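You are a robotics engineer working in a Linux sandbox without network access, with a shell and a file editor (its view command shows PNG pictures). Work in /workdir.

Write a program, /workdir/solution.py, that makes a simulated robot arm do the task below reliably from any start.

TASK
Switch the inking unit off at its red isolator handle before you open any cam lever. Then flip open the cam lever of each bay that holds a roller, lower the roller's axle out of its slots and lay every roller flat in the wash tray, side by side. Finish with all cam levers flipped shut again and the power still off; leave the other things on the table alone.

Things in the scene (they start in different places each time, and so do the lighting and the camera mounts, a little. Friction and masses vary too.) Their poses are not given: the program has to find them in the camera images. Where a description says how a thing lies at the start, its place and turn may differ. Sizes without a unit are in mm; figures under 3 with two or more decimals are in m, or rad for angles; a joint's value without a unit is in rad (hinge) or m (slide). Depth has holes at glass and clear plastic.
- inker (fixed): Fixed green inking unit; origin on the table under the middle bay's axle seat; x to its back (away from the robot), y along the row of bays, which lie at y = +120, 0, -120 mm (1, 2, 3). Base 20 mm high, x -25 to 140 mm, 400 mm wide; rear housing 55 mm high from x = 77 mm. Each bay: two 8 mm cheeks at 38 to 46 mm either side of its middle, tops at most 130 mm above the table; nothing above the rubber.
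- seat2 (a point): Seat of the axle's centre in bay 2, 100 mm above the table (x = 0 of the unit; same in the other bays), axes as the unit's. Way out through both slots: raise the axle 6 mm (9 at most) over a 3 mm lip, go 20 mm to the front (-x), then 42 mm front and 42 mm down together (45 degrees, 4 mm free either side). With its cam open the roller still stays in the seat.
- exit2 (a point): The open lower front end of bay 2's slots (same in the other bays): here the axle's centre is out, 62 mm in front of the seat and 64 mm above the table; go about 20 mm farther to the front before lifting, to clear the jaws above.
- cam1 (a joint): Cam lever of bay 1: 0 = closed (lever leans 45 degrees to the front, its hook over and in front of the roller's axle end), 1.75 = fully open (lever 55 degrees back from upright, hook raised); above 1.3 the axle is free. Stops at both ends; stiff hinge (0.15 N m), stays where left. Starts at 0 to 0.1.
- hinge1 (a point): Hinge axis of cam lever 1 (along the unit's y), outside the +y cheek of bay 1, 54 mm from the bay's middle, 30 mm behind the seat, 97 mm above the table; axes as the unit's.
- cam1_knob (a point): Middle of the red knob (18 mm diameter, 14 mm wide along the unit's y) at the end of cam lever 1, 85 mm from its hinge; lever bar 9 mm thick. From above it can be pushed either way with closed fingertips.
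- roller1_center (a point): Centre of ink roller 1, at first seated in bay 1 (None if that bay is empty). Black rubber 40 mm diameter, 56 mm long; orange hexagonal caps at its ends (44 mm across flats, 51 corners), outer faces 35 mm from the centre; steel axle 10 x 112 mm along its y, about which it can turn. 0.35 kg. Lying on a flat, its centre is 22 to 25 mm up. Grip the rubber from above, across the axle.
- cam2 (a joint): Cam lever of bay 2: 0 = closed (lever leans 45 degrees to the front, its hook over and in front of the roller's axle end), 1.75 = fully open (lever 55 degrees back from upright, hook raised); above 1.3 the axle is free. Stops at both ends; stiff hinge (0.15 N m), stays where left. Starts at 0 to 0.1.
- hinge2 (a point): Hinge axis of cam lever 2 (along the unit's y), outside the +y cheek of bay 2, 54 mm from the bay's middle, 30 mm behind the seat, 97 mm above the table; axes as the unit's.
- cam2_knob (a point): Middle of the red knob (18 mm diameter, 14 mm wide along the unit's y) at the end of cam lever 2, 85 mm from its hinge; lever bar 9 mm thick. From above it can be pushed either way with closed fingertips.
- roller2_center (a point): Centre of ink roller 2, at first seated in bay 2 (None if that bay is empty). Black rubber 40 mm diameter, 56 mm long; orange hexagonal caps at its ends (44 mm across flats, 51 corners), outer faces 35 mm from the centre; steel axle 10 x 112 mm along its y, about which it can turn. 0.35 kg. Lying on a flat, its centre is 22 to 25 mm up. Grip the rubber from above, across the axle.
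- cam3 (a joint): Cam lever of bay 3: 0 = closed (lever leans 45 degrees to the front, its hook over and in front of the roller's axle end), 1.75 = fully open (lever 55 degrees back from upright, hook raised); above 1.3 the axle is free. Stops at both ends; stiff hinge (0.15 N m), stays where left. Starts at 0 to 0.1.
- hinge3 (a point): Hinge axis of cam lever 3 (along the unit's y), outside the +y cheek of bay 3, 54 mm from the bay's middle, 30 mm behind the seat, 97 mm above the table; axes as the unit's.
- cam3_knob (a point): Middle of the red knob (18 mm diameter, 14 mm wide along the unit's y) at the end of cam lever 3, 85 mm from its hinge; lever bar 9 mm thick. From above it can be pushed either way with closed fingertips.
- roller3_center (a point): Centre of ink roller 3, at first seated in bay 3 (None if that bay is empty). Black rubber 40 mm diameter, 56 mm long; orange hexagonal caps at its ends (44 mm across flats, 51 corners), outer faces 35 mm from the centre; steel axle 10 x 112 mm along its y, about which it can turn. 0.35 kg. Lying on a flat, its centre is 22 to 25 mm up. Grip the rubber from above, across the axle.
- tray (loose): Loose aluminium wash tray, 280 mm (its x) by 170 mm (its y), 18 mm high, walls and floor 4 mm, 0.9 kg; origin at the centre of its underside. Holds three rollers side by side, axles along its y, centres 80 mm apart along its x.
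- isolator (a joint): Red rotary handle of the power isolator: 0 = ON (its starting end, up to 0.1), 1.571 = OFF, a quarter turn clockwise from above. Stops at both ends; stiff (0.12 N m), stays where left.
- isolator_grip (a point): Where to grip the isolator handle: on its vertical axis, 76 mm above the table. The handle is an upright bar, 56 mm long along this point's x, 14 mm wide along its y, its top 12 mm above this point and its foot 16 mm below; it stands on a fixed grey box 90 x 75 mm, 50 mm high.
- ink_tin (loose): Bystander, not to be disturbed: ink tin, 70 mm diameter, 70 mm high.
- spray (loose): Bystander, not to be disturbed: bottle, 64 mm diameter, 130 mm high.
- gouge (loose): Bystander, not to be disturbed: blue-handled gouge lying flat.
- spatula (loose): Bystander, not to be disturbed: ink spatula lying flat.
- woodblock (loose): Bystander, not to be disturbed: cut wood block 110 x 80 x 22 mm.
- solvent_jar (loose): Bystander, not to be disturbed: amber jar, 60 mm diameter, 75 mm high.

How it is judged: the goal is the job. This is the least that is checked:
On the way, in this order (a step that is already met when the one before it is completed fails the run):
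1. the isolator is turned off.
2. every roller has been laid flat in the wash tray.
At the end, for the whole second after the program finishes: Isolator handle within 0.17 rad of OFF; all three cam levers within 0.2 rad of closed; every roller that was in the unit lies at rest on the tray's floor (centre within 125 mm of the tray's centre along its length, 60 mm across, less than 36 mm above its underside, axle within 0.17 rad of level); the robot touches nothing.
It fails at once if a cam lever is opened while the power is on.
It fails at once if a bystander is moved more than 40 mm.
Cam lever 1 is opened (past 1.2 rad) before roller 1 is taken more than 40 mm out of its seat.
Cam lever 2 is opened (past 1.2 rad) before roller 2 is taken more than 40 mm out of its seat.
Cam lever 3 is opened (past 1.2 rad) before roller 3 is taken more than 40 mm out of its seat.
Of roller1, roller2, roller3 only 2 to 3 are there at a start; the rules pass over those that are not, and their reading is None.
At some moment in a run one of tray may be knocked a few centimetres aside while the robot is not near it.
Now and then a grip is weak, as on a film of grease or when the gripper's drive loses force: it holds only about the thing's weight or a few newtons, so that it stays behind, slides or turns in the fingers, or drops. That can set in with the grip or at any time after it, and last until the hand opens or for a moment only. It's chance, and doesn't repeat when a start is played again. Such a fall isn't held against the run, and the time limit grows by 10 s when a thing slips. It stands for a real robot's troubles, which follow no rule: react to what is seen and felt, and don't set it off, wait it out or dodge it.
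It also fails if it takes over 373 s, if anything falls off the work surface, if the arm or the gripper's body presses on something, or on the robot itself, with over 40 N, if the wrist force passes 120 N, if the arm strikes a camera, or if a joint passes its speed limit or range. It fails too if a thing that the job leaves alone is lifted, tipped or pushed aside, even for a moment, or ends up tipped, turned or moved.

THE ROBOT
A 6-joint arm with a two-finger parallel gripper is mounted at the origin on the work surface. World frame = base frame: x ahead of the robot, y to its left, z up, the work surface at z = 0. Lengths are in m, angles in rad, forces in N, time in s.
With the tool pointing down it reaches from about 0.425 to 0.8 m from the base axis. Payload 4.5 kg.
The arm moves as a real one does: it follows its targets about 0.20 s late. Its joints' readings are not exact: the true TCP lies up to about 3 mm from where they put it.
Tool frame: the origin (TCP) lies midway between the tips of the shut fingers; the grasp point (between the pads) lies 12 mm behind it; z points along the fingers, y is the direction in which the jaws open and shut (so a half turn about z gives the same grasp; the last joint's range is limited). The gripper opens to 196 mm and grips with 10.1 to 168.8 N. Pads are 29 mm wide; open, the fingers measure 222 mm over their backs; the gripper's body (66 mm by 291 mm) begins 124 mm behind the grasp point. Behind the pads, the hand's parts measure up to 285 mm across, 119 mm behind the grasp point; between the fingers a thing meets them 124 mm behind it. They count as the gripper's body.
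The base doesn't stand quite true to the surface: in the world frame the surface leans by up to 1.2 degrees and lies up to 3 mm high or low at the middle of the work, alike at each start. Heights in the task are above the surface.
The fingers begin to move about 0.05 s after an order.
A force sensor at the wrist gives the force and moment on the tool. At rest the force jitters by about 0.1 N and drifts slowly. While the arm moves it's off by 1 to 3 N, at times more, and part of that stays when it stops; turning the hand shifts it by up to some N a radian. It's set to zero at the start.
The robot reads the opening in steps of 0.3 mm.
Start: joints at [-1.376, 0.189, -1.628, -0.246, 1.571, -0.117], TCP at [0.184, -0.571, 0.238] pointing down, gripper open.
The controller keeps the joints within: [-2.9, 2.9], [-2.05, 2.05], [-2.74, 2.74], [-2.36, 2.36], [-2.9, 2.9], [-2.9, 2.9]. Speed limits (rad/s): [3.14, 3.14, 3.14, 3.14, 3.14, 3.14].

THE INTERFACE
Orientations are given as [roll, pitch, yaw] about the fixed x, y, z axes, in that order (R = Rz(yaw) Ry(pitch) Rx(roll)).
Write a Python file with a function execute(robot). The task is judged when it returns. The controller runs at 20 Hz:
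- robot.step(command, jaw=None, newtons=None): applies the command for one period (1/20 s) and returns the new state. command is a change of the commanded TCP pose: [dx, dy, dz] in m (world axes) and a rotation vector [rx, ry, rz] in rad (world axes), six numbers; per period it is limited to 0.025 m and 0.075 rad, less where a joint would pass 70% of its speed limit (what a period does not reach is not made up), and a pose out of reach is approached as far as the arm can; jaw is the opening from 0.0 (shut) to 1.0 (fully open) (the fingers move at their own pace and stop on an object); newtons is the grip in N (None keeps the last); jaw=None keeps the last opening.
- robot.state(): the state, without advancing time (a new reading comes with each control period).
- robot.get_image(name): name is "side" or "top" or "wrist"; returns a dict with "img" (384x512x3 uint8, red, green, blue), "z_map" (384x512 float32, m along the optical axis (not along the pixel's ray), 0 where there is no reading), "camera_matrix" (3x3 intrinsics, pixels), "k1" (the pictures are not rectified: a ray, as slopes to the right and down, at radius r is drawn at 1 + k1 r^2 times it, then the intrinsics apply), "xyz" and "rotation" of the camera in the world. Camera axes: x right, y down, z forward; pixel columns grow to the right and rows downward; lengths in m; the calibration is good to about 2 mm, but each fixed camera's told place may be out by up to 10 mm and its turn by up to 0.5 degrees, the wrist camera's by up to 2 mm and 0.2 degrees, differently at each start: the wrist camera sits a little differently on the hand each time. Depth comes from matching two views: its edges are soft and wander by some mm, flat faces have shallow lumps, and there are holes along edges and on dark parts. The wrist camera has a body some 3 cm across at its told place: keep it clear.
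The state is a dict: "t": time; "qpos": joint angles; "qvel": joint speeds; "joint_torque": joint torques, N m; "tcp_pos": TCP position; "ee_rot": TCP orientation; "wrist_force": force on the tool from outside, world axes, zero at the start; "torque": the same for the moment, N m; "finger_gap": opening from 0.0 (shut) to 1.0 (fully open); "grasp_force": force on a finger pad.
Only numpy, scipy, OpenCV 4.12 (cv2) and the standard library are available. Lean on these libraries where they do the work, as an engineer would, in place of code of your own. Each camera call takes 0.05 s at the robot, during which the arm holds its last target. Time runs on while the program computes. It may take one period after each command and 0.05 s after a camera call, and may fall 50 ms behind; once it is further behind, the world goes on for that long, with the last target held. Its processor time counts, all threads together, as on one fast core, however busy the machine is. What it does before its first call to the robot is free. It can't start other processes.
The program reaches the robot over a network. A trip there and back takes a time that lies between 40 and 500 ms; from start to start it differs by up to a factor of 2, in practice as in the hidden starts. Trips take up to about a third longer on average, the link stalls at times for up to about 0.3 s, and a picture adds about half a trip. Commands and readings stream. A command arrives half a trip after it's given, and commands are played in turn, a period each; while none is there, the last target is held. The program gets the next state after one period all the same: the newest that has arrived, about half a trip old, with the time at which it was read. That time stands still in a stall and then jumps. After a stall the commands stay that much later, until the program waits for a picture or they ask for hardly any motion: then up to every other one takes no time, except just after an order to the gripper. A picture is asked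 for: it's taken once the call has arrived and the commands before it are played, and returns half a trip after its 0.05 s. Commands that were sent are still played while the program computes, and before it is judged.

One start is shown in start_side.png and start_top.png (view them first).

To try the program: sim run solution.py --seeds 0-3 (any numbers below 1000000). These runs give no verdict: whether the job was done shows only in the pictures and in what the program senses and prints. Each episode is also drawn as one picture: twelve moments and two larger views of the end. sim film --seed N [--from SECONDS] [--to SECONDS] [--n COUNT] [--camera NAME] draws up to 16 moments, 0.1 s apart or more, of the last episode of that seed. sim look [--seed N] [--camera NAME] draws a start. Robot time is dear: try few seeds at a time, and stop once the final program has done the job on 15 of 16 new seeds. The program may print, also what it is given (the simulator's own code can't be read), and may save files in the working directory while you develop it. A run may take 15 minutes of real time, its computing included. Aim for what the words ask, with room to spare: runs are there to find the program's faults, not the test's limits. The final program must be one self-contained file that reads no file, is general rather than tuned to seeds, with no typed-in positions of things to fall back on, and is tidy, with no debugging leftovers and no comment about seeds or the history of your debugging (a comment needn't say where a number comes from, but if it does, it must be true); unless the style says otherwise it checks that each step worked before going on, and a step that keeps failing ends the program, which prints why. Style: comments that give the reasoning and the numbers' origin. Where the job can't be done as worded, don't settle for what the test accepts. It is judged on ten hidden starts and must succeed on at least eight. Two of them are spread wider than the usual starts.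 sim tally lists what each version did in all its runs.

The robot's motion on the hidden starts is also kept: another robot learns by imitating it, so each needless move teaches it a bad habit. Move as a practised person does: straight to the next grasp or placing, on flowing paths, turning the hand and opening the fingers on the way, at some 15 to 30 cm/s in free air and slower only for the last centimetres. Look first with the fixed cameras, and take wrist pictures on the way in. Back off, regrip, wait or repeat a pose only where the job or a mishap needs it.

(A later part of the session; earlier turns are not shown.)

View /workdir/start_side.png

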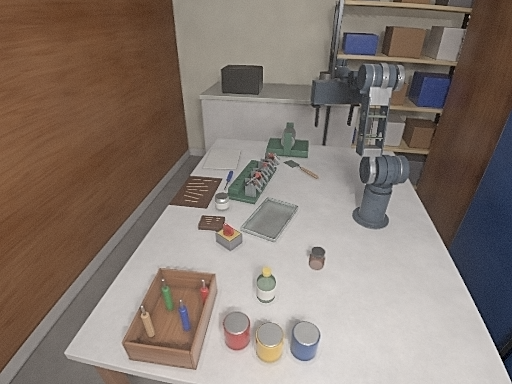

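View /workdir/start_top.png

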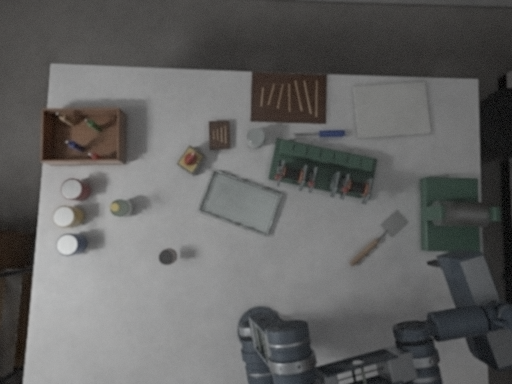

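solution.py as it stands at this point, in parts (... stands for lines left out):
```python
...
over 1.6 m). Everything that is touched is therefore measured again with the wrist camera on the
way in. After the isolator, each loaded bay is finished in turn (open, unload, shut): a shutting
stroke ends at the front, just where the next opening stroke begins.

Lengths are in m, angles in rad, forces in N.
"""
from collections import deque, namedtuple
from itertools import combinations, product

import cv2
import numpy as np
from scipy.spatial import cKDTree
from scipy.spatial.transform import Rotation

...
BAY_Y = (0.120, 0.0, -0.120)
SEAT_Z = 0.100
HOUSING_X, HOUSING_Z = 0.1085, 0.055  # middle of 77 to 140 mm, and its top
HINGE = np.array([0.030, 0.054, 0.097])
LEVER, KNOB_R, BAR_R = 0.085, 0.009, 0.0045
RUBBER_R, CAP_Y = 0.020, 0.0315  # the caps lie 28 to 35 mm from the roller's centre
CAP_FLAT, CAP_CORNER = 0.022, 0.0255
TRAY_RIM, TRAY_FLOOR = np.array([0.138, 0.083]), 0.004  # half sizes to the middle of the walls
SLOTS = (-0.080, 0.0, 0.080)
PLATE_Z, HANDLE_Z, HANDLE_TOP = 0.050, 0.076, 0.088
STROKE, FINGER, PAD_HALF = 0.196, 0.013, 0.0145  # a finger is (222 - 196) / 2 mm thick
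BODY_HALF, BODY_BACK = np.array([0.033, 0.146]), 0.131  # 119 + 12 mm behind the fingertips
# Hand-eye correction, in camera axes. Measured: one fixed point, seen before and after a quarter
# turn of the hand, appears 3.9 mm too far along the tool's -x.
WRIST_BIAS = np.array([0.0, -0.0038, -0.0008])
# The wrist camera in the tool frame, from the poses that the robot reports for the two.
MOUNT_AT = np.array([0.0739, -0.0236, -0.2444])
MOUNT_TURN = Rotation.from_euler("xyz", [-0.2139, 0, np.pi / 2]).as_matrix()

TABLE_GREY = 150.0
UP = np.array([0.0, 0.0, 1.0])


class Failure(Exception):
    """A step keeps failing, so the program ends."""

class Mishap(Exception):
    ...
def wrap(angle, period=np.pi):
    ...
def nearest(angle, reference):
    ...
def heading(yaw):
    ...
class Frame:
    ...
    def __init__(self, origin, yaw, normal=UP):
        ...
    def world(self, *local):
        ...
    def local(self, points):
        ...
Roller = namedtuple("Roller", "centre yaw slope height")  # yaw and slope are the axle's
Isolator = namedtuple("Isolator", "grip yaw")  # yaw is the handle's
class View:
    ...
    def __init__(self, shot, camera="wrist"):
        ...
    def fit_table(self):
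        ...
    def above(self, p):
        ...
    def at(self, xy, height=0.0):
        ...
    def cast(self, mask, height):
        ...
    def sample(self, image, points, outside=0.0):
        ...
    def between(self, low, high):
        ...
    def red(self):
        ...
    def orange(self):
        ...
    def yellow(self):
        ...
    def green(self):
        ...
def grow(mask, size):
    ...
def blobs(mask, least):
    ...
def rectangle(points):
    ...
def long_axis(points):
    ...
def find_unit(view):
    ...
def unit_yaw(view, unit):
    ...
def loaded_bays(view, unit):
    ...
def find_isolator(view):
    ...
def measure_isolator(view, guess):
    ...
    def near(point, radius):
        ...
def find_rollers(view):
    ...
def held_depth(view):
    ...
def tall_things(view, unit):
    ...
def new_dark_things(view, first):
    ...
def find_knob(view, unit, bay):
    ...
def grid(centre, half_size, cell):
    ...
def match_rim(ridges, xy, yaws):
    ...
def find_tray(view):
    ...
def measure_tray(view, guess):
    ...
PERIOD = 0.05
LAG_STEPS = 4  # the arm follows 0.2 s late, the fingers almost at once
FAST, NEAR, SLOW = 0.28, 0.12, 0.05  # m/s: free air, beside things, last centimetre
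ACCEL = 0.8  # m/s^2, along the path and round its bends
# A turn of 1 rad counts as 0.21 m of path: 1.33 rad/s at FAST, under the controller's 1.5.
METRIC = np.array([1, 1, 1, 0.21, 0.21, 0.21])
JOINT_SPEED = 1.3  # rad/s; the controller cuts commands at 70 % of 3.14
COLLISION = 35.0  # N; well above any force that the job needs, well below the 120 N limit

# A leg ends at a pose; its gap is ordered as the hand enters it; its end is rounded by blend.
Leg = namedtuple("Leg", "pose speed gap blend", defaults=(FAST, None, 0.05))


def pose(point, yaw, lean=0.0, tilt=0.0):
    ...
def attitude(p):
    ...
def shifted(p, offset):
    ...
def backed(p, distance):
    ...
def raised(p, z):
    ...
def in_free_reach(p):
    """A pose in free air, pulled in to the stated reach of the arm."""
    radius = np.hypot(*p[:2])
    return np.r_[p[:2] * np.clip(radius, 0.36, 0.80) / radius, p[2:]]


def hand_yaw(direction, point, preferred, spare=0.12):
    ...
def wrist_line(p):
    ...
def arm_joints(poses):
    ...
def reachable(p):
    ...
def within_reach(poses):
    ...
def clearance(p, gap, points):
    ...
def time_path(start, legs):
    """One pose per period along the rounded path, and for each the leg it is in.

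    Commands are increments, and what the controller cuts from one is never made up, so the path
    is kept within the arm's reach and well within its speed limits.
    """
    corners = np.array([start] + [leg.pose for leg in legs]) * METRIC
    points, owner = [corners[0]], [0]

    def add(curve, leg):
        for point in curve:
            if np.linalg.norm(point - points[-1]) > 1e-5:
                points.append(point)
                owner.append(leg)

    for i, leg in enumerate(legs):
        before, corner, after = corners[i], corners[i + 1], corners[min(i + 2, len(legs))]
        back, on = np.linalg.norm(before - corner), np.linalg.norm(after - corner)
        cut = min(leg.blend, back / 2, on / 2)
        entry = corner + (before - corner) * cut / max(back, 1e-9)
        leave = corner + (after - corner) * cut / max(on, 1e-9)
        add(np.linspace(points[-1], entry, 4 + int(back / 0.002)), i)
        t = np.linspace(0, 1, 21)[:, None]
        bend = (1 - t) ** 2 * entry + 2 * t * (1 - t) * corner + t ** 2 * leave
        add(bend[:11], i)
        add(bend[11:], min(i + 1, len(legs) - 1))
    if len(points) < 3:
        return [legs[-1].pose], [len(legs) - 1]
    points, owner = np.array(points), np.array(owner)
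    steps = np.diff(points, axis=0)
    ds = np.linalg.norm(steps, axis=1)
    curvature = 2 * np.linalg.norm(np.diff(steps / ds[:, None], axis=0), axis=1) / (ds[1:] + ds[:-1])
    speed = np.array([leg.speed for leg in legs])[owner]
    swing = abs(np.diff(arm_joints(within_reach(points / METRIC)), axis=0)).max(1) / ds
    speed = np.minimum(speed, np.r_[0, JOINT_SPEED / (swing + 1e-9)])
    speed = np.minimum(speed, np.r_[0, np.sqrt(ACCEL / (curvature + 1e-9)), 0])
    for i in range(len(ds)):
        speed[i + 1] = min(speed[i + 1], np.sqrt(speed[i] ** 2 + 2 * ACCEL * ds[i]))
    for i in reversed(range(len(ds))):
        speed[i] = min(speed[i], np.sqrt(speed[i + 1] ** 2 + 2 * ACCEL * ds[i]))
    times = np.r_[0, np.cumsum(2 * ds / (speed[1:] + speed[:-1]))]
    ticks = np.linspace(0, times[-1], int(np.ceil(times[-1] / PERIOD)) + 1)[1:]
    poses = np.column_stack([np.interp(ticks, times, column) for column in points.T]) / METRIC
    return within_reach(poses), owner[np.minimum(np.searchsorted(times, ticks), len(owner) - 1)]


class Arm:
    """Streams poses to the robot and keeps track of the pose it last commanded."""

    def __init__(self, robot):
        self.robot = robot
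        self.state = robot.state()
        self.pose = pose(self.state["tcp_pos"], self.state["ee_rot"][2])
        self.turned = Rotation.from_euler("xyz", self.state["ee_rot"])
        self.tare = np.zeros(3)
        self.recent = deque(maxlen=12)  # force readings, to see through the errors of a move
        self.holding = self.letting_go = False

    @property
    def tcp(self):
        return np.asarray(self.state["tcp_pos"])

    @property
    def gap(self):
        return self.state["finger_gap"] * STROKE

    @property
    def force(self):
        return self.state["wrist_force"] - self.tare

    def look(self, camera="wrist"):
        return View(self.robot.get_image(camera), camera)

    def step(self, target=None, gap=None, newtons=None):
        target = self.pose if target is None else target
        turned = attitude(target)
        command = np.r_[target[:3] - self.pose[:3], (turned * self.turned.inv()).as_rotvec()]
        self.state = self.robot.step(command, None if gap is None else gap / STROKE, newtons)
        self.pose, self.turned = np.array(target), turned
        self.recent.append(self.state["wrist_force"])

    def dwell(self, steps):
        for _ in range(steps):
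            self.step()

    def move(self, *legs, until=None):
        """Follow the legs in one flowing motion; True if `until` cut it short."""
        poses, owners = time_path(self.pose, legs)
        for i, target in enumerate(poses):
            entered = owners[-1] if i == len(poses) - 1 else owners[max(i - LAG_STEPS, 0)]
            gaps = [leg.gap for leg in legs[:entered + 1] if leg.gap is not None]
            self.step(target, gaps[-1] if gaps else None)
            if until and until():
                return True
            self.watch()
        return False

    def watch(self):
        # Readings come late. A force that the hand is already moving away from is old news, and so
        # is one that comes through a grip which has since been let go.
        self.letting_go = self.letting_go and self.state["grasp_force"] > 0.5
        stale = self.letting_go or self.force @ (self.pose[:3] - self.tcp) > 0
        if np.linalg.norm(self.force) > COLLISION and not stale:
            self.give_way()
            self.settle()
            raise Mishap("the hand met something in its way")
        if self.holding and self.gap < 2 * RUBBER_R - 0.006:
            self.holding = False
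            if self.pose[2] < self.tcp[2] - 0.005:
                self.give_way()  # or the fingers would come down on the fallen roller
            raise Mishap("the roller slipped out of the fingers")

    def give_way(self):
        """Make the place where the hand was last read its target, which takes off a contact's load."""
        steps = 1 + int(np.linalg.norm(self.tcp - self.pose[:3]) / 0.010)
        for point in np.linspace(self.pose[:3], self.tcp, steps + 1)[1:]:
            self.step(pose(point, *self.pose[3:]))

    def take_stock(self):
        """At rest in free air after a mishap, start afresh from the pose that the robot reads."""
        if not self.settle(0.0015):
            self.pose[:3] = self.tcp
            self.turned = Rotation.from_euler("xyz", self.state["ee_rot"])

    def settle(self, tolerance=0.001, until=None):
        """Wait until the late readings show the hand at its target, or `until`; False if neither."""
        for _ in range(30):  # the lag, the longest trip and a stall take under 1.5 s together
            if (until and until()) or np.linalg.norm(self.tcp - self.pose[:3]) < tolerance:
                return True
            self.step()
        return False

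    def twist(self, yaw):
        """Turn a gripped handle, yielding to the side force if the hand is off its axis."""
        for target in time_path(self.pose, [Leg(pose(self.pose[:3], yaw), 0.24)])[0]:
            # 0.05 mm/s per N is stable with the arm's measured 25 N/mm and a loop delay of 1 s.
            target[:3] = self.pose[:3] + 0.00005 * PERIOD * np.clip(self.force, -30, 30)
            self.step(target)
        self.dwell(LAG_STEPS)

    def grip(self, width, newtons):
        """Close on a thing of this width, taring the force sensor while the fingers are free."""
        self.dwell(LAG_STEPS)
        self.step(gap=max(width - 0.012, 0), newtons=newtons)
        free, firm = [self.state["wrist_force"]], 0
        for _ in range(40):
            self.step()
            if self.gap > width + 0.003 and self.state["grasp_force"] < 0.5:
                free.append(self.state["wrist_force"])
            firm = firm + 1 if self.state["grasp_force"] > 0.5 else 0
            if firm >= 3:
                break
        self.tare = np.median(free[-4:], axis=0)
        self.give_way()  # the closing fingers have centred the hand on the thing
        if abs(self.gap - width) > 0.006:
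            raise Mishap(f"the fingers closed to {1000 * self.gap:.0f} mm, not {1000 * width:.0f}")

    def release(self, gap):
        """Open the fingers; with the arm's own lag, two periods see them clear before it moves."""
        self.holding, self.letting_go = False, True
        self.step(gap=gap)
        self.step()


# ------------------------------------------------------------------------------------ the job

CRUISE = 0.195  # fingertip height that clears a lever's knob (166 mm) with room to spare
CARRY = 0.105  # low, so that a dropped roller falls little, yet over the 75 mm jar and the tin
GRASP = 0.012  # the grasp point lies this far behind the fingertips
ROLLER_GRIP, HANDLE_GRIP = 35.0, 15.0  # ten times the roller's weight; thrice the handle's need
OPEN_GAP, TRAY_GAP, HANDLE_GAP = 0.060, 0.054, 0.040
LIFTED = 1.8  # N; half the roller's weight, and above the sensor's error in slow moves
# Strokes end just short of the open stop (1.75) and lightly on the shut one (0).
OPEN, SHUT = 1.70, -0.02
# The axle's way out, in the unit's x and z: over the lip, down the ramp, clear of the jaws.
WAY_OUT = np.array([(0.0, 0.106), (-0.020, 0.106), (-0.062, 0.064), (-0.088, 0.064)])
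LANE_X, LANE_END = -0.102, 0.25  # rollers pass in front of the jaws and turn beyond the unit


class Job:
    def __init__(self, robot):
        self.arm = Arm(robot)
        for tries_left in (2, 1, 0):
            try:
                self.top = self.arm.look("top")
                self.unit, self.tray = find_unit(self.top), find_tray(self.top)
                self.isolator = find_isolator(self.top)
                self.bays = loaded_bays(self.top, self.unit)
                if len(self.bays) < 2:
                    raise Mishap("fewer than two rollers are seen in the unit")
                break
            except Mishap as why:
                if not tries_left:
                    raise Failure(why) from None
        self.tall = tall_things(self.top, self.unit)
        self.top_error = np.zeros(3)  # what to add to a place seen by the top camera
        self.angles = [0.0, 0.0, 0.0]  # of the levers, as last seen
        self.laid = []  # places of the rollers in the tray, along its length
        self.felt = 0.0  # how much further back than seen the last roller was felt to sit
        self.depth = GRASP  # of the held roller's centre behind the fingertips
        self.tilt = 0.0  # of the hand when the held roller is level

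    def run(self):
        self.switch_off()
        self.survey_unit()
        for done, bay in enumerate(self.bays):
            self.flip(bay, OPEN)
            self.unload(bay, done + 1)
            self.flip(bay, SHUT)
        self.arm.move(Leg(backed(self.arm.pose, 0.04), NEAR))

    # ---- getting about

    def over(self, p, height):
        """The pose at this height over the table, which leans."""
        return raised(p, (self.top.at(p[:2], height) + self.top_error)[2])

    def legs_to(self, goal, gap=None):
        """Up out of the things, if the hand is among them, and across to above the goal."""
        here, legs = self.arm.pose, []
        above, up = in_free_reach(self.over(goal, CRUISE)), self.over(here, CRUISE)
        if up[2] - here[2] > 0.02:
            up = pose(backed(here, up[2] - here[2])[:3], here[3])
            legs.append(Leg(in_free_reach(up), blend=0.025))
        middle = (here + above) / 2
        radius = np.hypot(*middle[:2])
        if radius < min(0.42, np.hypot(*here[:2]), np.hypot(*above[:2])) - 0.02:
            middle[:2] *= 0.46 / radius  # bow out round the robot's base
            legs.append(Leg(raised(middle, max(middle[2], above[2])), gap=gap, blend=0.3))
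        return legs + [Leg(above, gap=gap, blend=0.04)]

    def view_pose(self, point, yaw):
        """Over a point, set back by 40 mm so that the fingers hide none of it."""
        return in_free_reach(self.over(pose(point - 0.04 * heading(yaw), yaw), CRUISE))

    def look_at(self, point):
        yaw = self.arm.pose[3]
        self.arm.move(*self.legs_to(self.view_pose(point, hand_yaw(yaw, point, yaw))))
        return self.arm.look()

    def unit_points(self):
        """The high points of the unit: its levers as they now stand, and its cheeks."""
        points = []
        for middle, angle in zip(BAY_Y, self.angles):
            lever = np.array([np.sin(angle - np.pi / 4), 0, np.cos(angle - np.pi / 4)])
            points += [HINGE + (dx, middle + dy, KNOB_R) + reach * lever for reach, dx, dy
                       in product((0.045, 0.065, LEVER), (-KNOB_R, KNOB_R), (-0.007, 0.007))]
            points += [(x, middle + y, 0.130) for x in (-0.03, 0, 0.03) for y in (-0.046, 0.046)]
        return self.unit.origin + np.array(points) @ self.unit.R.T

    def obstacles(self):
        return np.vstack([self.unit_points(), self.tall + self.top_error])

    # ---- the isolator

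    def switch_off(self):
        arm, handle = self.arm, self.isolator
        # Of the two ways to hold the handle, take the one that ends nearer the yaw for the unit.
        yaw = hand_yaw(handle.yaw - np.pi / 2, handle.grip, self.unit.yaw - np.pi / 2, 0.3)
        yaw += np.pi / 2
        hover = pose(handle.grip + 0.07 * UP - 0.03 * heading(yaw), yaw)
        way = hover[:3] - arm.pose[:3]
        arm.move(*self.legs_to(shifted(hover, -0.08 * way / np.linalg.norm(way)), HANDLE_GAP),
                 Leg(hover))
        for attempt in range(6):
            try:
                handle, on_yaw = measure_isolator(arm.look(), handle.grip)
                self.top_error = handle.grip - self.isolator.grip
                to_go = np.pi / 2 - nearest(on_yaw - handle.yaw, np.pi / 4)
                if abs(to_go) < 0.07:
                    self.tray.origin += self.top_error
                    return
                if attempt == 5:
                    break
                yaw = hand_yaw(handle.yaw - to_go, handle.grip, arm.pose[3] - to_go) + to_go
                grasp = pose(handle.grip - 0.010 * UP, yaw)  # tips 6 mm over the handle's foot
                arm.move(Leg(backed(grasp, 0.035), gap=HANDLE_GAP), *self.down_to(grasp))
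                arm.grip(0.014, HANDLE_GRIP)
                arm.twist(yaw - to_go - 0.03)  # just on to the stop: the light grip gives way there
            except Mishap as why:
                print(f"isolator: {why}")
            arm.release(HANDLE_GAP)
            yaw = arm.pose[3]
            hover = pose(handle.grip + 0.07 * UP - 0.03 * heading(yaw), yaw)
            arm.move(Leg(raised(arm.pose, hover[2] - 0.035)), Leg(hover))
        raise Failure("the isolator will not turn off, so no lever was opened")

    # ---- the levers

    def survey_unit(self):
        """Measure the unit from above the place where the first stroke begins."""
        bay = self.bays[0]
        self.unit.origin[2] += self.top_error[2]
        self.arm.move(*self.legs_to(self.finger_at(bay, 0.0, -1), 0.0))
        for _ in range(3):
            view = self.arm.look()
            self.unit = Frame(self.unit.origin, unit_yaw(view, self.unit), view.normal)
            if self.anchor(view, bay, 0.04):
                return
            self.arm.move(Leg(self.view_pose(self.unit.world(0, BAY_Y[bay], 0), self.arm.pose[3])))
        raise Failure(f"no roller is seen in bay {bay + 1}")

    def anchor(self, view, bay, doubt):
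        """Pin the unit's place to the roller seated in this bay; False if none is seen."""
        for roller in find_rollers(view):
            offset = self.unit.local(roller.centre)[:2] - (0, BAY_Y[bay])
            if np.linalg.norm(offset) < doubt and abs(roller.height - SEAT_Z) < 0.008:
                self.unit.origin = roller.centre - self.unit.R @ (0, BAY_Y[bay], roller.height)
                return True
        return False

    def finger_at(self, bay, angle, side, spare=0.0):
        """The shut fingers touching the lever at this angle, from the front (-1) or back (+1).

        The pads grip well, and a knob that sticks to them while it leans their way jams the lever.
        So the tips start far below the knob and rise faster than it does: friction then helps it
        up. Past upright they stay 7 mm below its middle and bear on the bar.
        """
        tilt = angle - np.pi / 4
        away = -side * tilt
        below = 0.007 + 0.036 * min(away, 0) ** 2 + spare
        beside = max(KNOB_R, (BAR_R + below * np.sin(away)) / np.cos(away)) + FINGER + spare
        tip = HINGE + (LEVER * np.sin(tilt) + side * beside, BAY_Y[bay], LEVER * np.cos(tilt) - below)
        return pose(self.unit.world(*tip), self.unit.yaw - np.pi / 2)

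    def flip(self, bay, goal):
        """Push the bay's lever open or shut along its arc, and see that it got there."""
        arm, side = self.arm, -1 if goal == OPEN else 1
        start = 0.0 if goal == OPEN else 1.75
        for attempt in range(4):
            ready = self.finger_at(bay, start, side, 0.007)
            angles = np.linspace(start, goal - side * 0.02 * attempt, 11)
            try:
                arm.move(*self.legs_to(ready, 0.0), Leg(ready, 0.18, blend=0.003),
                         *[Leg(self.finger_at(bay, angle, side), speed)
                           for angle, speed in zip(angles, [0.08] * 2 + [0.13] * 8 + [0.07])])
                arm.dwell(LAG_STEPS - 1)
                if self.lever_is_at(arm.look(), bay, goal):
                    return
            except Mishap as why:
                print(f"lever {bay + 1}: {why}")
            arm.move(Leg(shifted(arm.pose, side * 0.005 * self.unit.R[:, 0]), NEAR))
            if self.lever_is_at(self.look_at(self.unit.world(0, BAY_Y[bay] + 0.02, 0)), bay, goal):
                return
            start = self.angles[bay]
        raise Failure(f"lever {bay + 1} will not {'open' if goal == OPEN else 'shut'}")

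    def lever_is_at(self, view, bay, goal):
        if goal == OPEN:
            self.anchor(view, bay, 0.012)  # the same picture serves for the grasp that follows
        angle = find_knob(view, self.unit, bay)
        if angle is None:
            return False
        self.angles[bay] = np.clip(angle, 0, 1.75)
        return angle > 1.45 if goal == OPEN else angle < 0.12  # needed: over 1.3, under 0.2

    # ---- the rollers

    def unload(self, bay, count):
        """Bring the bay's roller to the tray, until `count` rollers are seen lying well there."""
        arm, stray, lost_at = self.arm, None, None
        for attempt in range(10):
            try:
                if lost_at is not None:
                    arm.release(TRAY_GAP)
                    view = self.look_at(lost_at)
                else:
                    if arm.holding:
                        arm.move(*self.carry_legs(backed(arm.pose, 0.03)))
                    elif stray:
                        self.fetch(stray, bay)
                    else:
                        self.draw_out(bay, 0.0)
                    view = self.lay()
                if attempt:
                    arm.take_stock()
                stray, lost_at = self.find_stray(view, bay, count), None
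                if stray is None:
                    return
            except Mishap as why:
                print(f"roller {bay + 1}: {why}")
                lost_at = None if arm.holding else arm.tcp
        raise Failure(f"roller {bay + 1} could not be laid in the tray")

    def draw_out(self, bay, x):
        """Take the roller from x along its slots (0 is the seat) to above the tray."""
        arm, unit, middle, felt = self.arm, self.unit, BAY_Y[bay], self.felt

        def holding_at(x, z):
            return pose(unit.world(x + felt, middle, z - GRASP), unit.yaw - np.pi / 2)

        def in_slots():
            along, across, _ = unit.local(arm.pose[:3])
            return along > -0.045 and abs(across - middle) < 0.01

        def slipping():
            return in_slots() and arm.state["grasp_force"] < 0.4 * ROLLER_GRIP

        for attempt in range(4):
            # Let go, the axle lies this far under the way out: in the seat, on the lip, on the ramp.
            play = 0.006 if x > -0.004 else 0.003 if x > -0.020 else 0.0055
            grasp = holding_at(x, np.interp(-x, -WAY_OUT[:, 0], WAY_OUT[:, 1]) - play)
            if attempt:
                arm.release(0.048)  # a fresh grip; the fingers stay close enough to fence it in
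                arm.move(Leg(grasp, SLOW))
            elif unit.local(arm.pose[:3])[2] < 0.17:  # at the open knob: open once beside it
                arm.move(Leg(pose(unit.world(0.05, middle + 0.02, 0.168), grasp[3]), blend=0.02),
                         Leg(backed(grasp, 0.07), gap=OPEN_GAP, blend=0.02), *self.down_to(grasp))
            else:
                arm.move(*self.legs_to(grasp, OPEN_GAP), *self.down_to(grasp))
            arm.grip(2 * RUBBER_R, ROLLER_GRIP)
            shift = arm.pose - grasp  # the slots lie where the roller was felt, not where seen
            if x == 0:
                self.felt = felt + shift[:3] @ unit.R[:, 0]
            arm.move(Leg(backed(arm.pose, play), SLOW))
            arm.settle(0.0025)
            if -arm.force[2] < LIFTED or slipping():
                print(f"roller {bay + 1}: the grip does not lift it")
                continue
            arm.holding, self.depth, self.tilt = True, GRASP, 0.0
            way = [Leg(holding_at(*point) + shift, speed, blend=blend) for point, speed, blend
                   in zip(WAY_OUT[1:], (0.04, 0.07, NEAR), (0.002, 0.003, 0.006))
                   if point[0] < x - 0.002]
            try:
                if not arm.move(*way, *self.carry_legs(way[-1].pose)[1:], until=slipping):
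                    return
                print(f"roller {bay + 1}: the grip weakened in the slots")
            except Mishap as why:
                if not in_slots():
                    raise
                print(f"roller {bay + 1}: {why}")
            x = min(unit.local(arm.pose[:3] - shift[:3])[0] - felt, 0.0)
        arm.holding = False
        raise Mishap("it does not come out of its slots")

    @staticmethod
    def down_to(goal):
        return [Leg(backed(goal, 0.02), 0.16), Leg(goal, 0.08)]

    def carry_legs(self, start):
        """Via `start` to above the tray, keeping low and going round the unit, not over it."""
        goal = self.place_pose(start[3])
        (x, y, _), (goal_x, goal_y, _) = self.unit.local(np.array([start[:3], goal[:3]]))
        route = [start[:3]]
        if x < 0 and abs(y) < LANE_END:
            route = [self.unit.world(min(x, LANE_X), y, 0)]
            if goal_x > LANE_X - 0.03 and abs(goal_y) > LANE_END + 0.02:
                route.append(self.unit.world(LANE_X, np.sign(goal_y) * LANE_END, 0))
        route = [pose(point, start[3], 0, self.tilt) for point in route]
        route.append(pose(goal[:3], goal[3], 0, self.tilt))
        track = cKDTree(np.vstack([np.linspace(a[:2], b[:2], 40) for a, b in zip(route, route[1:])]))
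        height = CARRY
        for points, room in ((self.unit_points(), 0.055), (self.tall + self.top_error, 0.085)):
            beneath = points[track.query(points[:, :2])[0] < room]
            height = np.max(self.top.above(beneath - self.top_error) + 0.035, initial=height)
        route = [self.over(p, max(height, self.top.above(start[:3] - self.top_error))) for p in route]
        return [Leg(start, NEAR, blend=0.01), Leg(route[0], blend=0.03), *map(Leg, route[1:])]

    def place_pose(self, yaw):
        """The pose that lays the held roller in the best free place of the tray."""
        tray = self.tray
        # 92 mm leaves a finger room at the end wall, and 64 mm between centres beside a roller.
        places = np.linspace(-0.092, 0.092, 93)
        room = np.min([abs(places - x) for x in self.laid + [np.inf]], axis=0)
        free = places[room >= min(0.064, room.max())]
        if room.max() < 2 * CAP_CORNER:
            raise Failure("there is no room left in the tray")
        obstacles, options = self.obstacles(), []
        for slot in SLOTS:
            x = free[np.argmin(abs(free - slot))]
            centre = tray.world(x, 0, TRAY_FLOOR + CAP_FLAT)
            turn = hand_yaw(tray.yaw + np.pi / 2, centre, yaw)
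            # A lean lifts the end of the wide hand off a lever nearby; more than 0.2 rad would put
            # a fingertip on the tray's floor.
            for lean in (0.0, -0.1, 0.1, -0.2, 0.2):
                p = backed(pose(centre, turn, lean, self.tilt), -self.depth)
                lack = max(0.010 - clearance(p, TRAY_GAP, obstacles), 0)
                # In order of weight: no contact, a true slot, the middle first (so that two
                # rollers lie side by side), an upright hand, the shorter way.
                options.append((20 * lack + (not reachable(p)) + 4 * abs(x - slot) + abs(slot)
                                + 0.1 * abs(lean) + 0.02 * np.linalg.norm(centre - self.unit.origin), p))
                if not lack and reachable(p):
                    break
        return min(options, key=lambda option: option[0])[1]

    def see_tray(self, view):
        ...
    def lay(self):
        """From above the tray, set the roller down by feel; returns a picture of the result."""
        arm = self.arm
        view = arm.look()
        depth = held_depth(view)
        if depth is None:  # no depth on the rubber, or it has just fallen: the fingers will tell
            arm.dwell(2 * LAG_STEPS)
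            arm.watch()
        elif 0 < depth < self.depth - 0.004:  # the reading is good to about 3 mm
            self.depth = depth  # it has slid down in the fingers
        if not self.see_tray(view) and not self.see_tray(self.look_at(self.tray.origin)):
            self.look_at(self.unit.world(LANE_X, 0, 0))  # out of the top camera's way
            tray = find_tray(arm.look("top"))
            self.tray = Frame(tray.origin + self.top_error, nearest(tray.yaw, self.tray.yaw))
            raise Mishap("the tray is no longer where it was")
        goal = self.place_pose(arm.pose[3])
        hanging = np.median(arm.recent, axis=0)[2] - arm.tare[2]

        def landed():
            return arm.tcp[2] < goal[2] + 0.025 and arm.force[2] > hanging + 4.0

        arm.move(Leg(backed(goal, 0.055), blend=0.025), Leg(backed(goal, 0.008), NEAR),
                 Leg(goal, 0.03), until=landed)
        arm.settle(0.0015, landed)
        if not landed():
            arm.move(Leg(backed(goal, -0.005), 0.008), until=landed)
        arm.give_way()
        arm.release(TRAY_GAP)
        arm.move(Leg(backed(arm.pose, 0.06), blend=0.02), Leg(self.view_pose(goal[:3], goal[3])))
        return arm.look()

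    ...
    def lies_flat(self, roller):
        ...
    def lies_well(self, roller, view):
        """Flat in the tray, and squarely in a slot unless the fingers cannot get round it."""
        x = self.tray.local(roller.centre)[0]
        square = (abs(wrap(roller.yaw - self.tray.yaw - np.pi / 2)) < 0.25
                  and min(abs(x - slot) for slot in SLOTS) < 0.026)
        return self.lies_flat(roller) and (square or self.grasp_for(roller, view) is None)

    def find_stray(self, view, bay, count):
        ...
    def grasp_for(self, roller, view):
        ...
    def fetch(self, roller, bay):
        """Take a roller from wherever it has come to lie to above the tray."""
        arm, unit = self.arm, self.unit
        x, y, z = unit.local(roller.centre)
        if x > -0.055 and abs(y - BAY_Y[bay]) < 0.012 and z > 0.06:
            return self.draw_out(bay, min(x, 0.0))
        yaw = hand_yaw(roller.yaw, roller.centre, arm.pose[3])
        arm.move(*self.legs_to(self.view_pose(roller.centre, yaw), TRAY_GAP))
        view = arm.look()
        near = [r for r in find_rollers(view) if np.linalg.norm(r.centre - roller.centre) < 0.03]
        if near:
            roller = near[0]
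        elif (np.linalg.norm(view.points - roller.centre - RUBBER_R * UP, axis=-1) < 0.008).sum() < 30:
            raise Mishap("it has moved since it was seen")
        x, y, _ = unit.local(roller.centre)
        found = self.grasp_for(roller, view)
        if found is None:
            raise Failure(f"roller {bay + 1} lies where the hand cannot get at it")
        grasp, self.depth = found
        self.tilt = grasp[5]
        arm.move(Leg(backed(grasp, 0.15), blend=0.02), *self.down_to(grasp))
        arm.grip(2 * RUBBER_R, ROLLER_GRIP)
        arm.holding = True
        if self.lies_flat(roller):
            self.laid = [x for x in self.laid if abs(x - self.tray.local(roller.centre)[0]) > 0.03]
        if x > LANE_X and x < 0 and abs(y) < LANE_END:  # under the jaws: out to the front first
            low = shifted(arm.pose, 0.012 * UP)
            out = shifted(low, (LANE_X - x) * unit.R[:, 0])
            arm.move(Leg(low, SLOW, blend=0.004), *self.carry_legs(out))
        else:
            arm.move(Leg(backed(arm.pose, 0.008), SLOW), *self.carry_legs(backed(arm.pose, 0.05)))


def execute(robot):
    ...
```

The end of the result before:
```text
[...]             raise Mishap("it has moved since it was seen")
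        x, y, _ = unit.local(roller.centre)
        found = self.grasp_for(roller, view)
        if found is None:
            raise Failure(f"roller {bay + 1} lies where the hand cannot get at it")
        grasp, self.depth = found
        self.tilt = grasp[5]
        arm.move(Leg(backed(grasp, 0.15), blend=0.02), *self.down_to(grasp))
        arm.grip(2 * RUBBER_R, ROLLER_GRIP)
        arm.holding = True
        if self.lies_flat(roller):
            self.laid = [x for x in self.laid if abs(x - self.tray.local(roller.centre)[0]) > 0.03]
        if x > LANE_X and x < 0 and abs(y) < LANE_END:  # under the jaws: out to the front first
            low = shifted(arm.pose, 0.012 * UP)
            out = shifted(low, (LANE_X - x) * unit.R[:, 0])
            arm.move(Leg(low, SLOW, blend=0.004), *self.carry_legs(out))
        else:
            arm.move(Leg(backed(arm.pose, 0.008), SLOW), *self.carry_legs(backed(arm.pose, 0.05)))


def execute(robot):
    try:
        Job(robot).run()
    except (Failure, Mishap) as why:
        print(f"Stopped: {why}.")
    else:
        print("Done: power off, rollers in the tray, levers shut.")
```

```bash
cd /workdir; python - <<'E'
s=open('solution.py').read()
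def R(a,b):
    global s
    assert s.count(a)==1,a
    s=s.replace(a,b)
R('"""A pose in free air, pulled in to the stated reach of the arm."""','"""A pose in free air, kept at a radius where the arm is neither folded up nor straight."""')
R("N; well above any force that the job needs, well below the 120 N limit","N; above what the watched moves need, and well below the 120 N limit")
R("thrice the handle's need","the handle needs 4 N")
R("is stable with the arm's measured 25 N/mm and a loop delay of 1 s.","is stable with a delay of 1 s and the 25 N/mm seen at the stiffest.")
R("TABLE_GREY = 150.0","TABLE_GREY = 150.0  # every picture is scaled to show the table at this brightness")
R("""    curvature = 2 * np.linalg.norm(np.diff(steps / ds[:, None], axis=0), axis=1) / (ds[1:] + ds[:-1])
""","""    bends = np.linalg.norm(np.diff(steps / ds[:, None], axis=0), axis=1)
    curvature = 2 * bends / (ds[1:] + ds[:-1])
""")
R("Make the place where the hand was last read its target, which takes off a contact's load.","Make the hand's last read place its target, which takes the load off a contact.")
R("Wait until the late readings show the hand at its target, or `until`; False if neither.","Wait for the late readings to show the hand at its target, or `until`; else False.")
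R("""        tip = HINGE + (LEVER * np.sin(tilt) + side * beside, BAY_Y[bay], LEVER * np.cos(tilt) - below)
        return pose(self.unit.world(*tip), self.unit.yaw - np.pi / 2)""","""        knob = HINGE + (LEVER * np.sin(tilt), BAY_Y[bay], LEVER * np.cos(tilt))
        return pose(self.unit.world(*knob + (side * beside, 0, -below)), self.unit.yaw - np.pi / 2)""")
R("# Let go, the axle lies this far under the way out: in the seat, on the lip, on the ramp.","# Let go, the axle lies this far under the way out: in the seat, on the lip or ramp.")
R("""                arm.release(0.048)  # a fresh grip; the fingers stay close enough to fence it in
""","""                arm.release(max(0.048, arm.gap))  # a fresh grip; the fingers still fence it in
""")
R("""            x = min(unit.local(arm.pose[:3] - shift[:3])[0] - felt, 0.0)
""","""            arm.settle(0.002)
            behind = max(arm.gap / 2 - RUBBER_R, 0)  # if it stayed back, it prised the fingers open
            x = min(unit.local(arm.tcp - shift[:3])[0] - felt + behind, 0.0)
""")
R("""        track = cKDTree(np.vstack([np.linspace(a[:2], b[:2], 40) for a, b in zip(route, route[1:])]))
        height = CARRY
""","""        track = cKDTree(np.vstack([np.linspace(a, b, 40) for a, b in pairwise(route)])[:, :2])
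        # Rise over whatever the roller could reach from the track (half its length, 56 mm, and for
        # things seen only by the top camera their doubt too), its underside clearing by 20 mm.
        height = max(CARRY, self.top.above(start[:3] - self.top_error))
""")
R("""        route = [self.over(p, max(height, self.top.above(start[:3] - self.top_error))) for p in route]
""","""        route = [self.over(p, height) for p in route]
""")
R("import combinations, product","import combinations, pairwise, product")
R("""                options.append((20 * lack + (not reachable(p)) + 4 * abs(x - slot) + abs(slot)
                                + 0.1 * abs(lean) + 0.02 * np.linalg.norm(centre - self.unit.origin), p))
""","""                cost = (20 * lack + (not reachable(p)) + 4 * abs(x - slot) + abs(slot)
                        + 0.1 * abs(lean) + 0.02 * np.linalg.norm(centre - self.unit.origin))
                options.append((cost, p))
""")
R("""        if depth is None:  # no depth on the rubber, or it has just fallen: the fingers will tell
""","""        if depth is None or depth < 0:  # no depth on the rubber, or it fell: the fingers will tell
""")
R("elif 0 < depth < self.depth","elif depth < self.depth")
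R("""        x = self.tray.local(roller.centre)[0]
        square = (abs(wrap(roller.yaw - self.tray.yaw - np.pi / 2)) < 0.25
""","""        x, y, _ = self.tray.local(roller.centre)
        square = (abs(wrap(roller.yaw - self.tray.yaw - np.pi / 2)) < 0.25 and abs(y) < 0.025
""")
R("""        if near:
            roller = near[0]
        elif (np.linalg.norm(view.points - roller.centre - RUBBER_R * UP, axis=-1) < 0.008).sum() < 30:
""","""        crest = np.linalg.norm(view.points - roller.centre - RUBBER_R * UP, axis=-1) < 0.008
        if near:
            roller = near[0]
        elif crest.sum() < 30:  # with a cap hidden from here, its rubber must still be in place
""")
R("if x > LANE_X and x < 0 and","if LANE_X < x < 0 and")
R("""            angles = np.linspace(start, goal - side * 0.02 * attempt, 11)
""","""            angles = np.linspace(start, goal - side * 0.02 * attempt, 11)  # a retry goes further
            speeds = [0.08] * 2 + [0.13] * 8 + [0.07]  # gently on to the knob and up to the stop
""").__class__
R("zip(angles, [0.08] * 2 + [0.13] * 8 + [0.07])","zip(angles, speeds)")
R("""class Job:
""","""class Job:
    \"\"\"The steps of the job, and what is known of the scene.\"\"\"

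""")
R("""    def switch_off(self):
""","""    def switch_off(self):
        \"\"\"Turn the handle until a picture shows it a quarter turn from its plate's ON line.\"\"\"
""")
R("""    def down_to(goal):
""","""    def down_to(goal):
        \"\"\"The last stretch to a grasp, slowing for its final 20 mm.\"\"\"
""")
open('solution.py','w').write(s)
E
awk 'length>100{print FNR": "$0}' solution.py; python -c "import solution" && sim run solution.py --seeds 100-107
```

```text
seed 100: ran (69.62 s, 0.06 s of it while the program computed)
  peaks (forces smoothed over 0.04 s; joint_speed as a share of its limit): {'wrist_N': 22.59, 'joint_speed': 0.36}
  printed:
    Stopped: roller 3 is not to be seen anywhere.
seed 101: ran (49.63 s, 0.07 s of it while the program computed)
  peaks (forces smoothed over 0.04 s; joint_speed as a share of its limit): {'wrist_N': 8.12, 'joint_speed': 0.36}
  printed:
    Done: power off, rollers in the tray, levers shut.
seed 102: ran (69.32 s, 0.06 s of it while the program computed)
  peaks (forces smoothed over 0.04 s; joint_speed as a share of its limit): {'wrist_N': 37.92, 'joint_speed': 0.36}
  printed:
    Done: power off, rollers in the tray, levers shut.
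seed 103: ran (54.05 s, 0.06 s of it while the program computed)
  peaks (forces smoothed over 0.04 s; joint_speed as a share of its limit): {'wrist_N': 16.67, 'joint_speed': 0.36}
  printed:
    Done: power off, rollers in the tray, levers shut.
seed 104: ran (53.58 s, 0.07 s of it while the program computed)
  peaks (forces smoothed over 0.04 s; joint_speed as a share of its limit): {'wrist_N': 9.21, 'joint_speed': 0.35}
  printed:
    Done: power off, rollers in the tray, levers shut.
seed 105: ran (67.56 s, 0.07 s of it while the program computed)
  peaks (forces smoothed over 0.04 s; joint_speed as a share of its limit): {'wrist_N': 33.15, 'joint_speed': 0.36}
  printed:
    Done: power off, rollers in the tray, levers shut.
seed 106: ran (51.51 s, 0.07 s of it while the program computed)
  peaks (forces smoothed over 0.04 s; joint_speed as a share of its limit): {'wrist_N': 23.0, 'joint_speed': 0.36}
  printed:
    roller 2: the grip does not lift it
    Done: power off, rollers in the tray, levers shut.
seed 107: ran (71.01 s)
  peaks (forces smoothed over 0.04 s; joint_speed as a share of its limit): {'wrist_N': 29.33, 'joint_speed': 0.36}
  printed:
    Done: power off, rollers in the tray, levers shut.
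seed 100 drawn, picture: /workdir/pics/film_62_100.png
seed 101 drawn, picture: /workdir/pics/film_62_101.png
seed 102 drawn, picture: /workdir/pics/film_62_102.png
seed 103 drawn, picture: /workdir/pics/film_62_103.png
seed 104 drawn, picture: /workdir/pics/film_62_104.png
seed 105 drawn, picture: /workdir/pics/film_62_105.png
seed 106 drawn, picture: /workdir/pics/film_62_106.png
seed 107 drawn, picture: /workdir/pics/film_62_107.png
8 run
```

View /workdir/pics/film_62_100.png

```bash
cd /workdir; cat solution.py harness.py > dev.py; sim run dev.py --seeds 100
```

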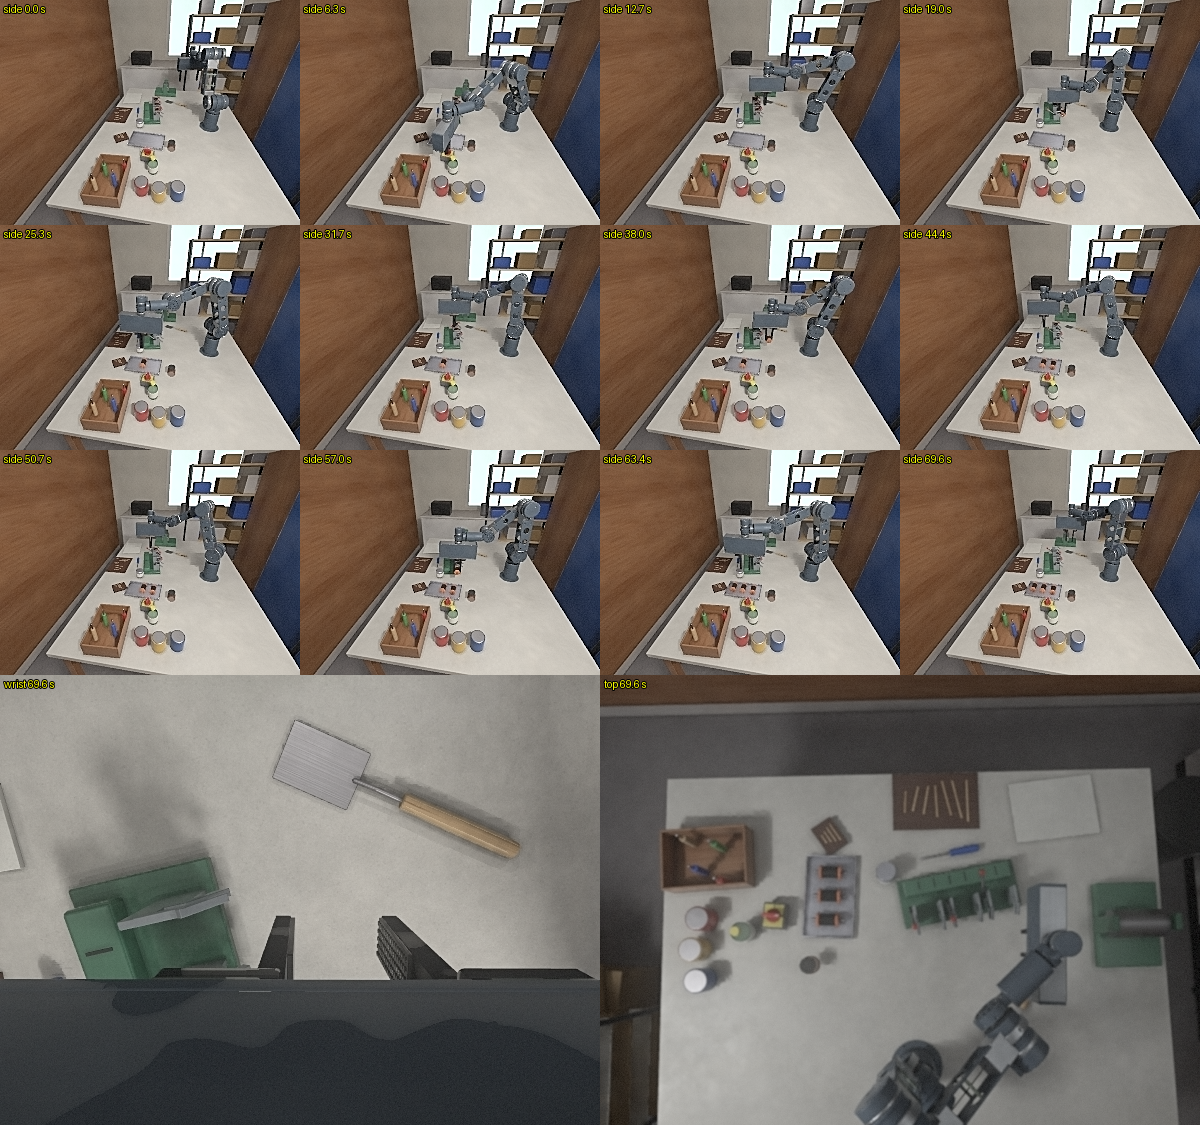

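```text
seed 100: ran (69.58 s, 0.05 s of it while the program computed)
  peaks (forces smoothed over 0.04 s; joint_speed as a share of its limit): {'wrist_N': 22.49, 'joint_speed': 0.36}
  printed:
    Stopped: roller 3 is not to be seen anywhere.
    key 40792
    L1=1.60 d10.1 tray(True,25) laid[2.0] L1=0.07 L2=1.61 d9.8 laid[1.0, 82.0] L2=0.04 L3=1.61 d10.0 tray(False,0) tray(False,0) tray(False,0)
    {'switch_off': 5, 'grip': 22, 'twist': 22, 'release': 8, 'survey_unit': 4, 'flip': 5, 'draw_out': 3, 'place_pose': 7, 'find_stray': 4}
seed 100 drawn, picture: /workdir/pics/film_63_100.png
1 run
```

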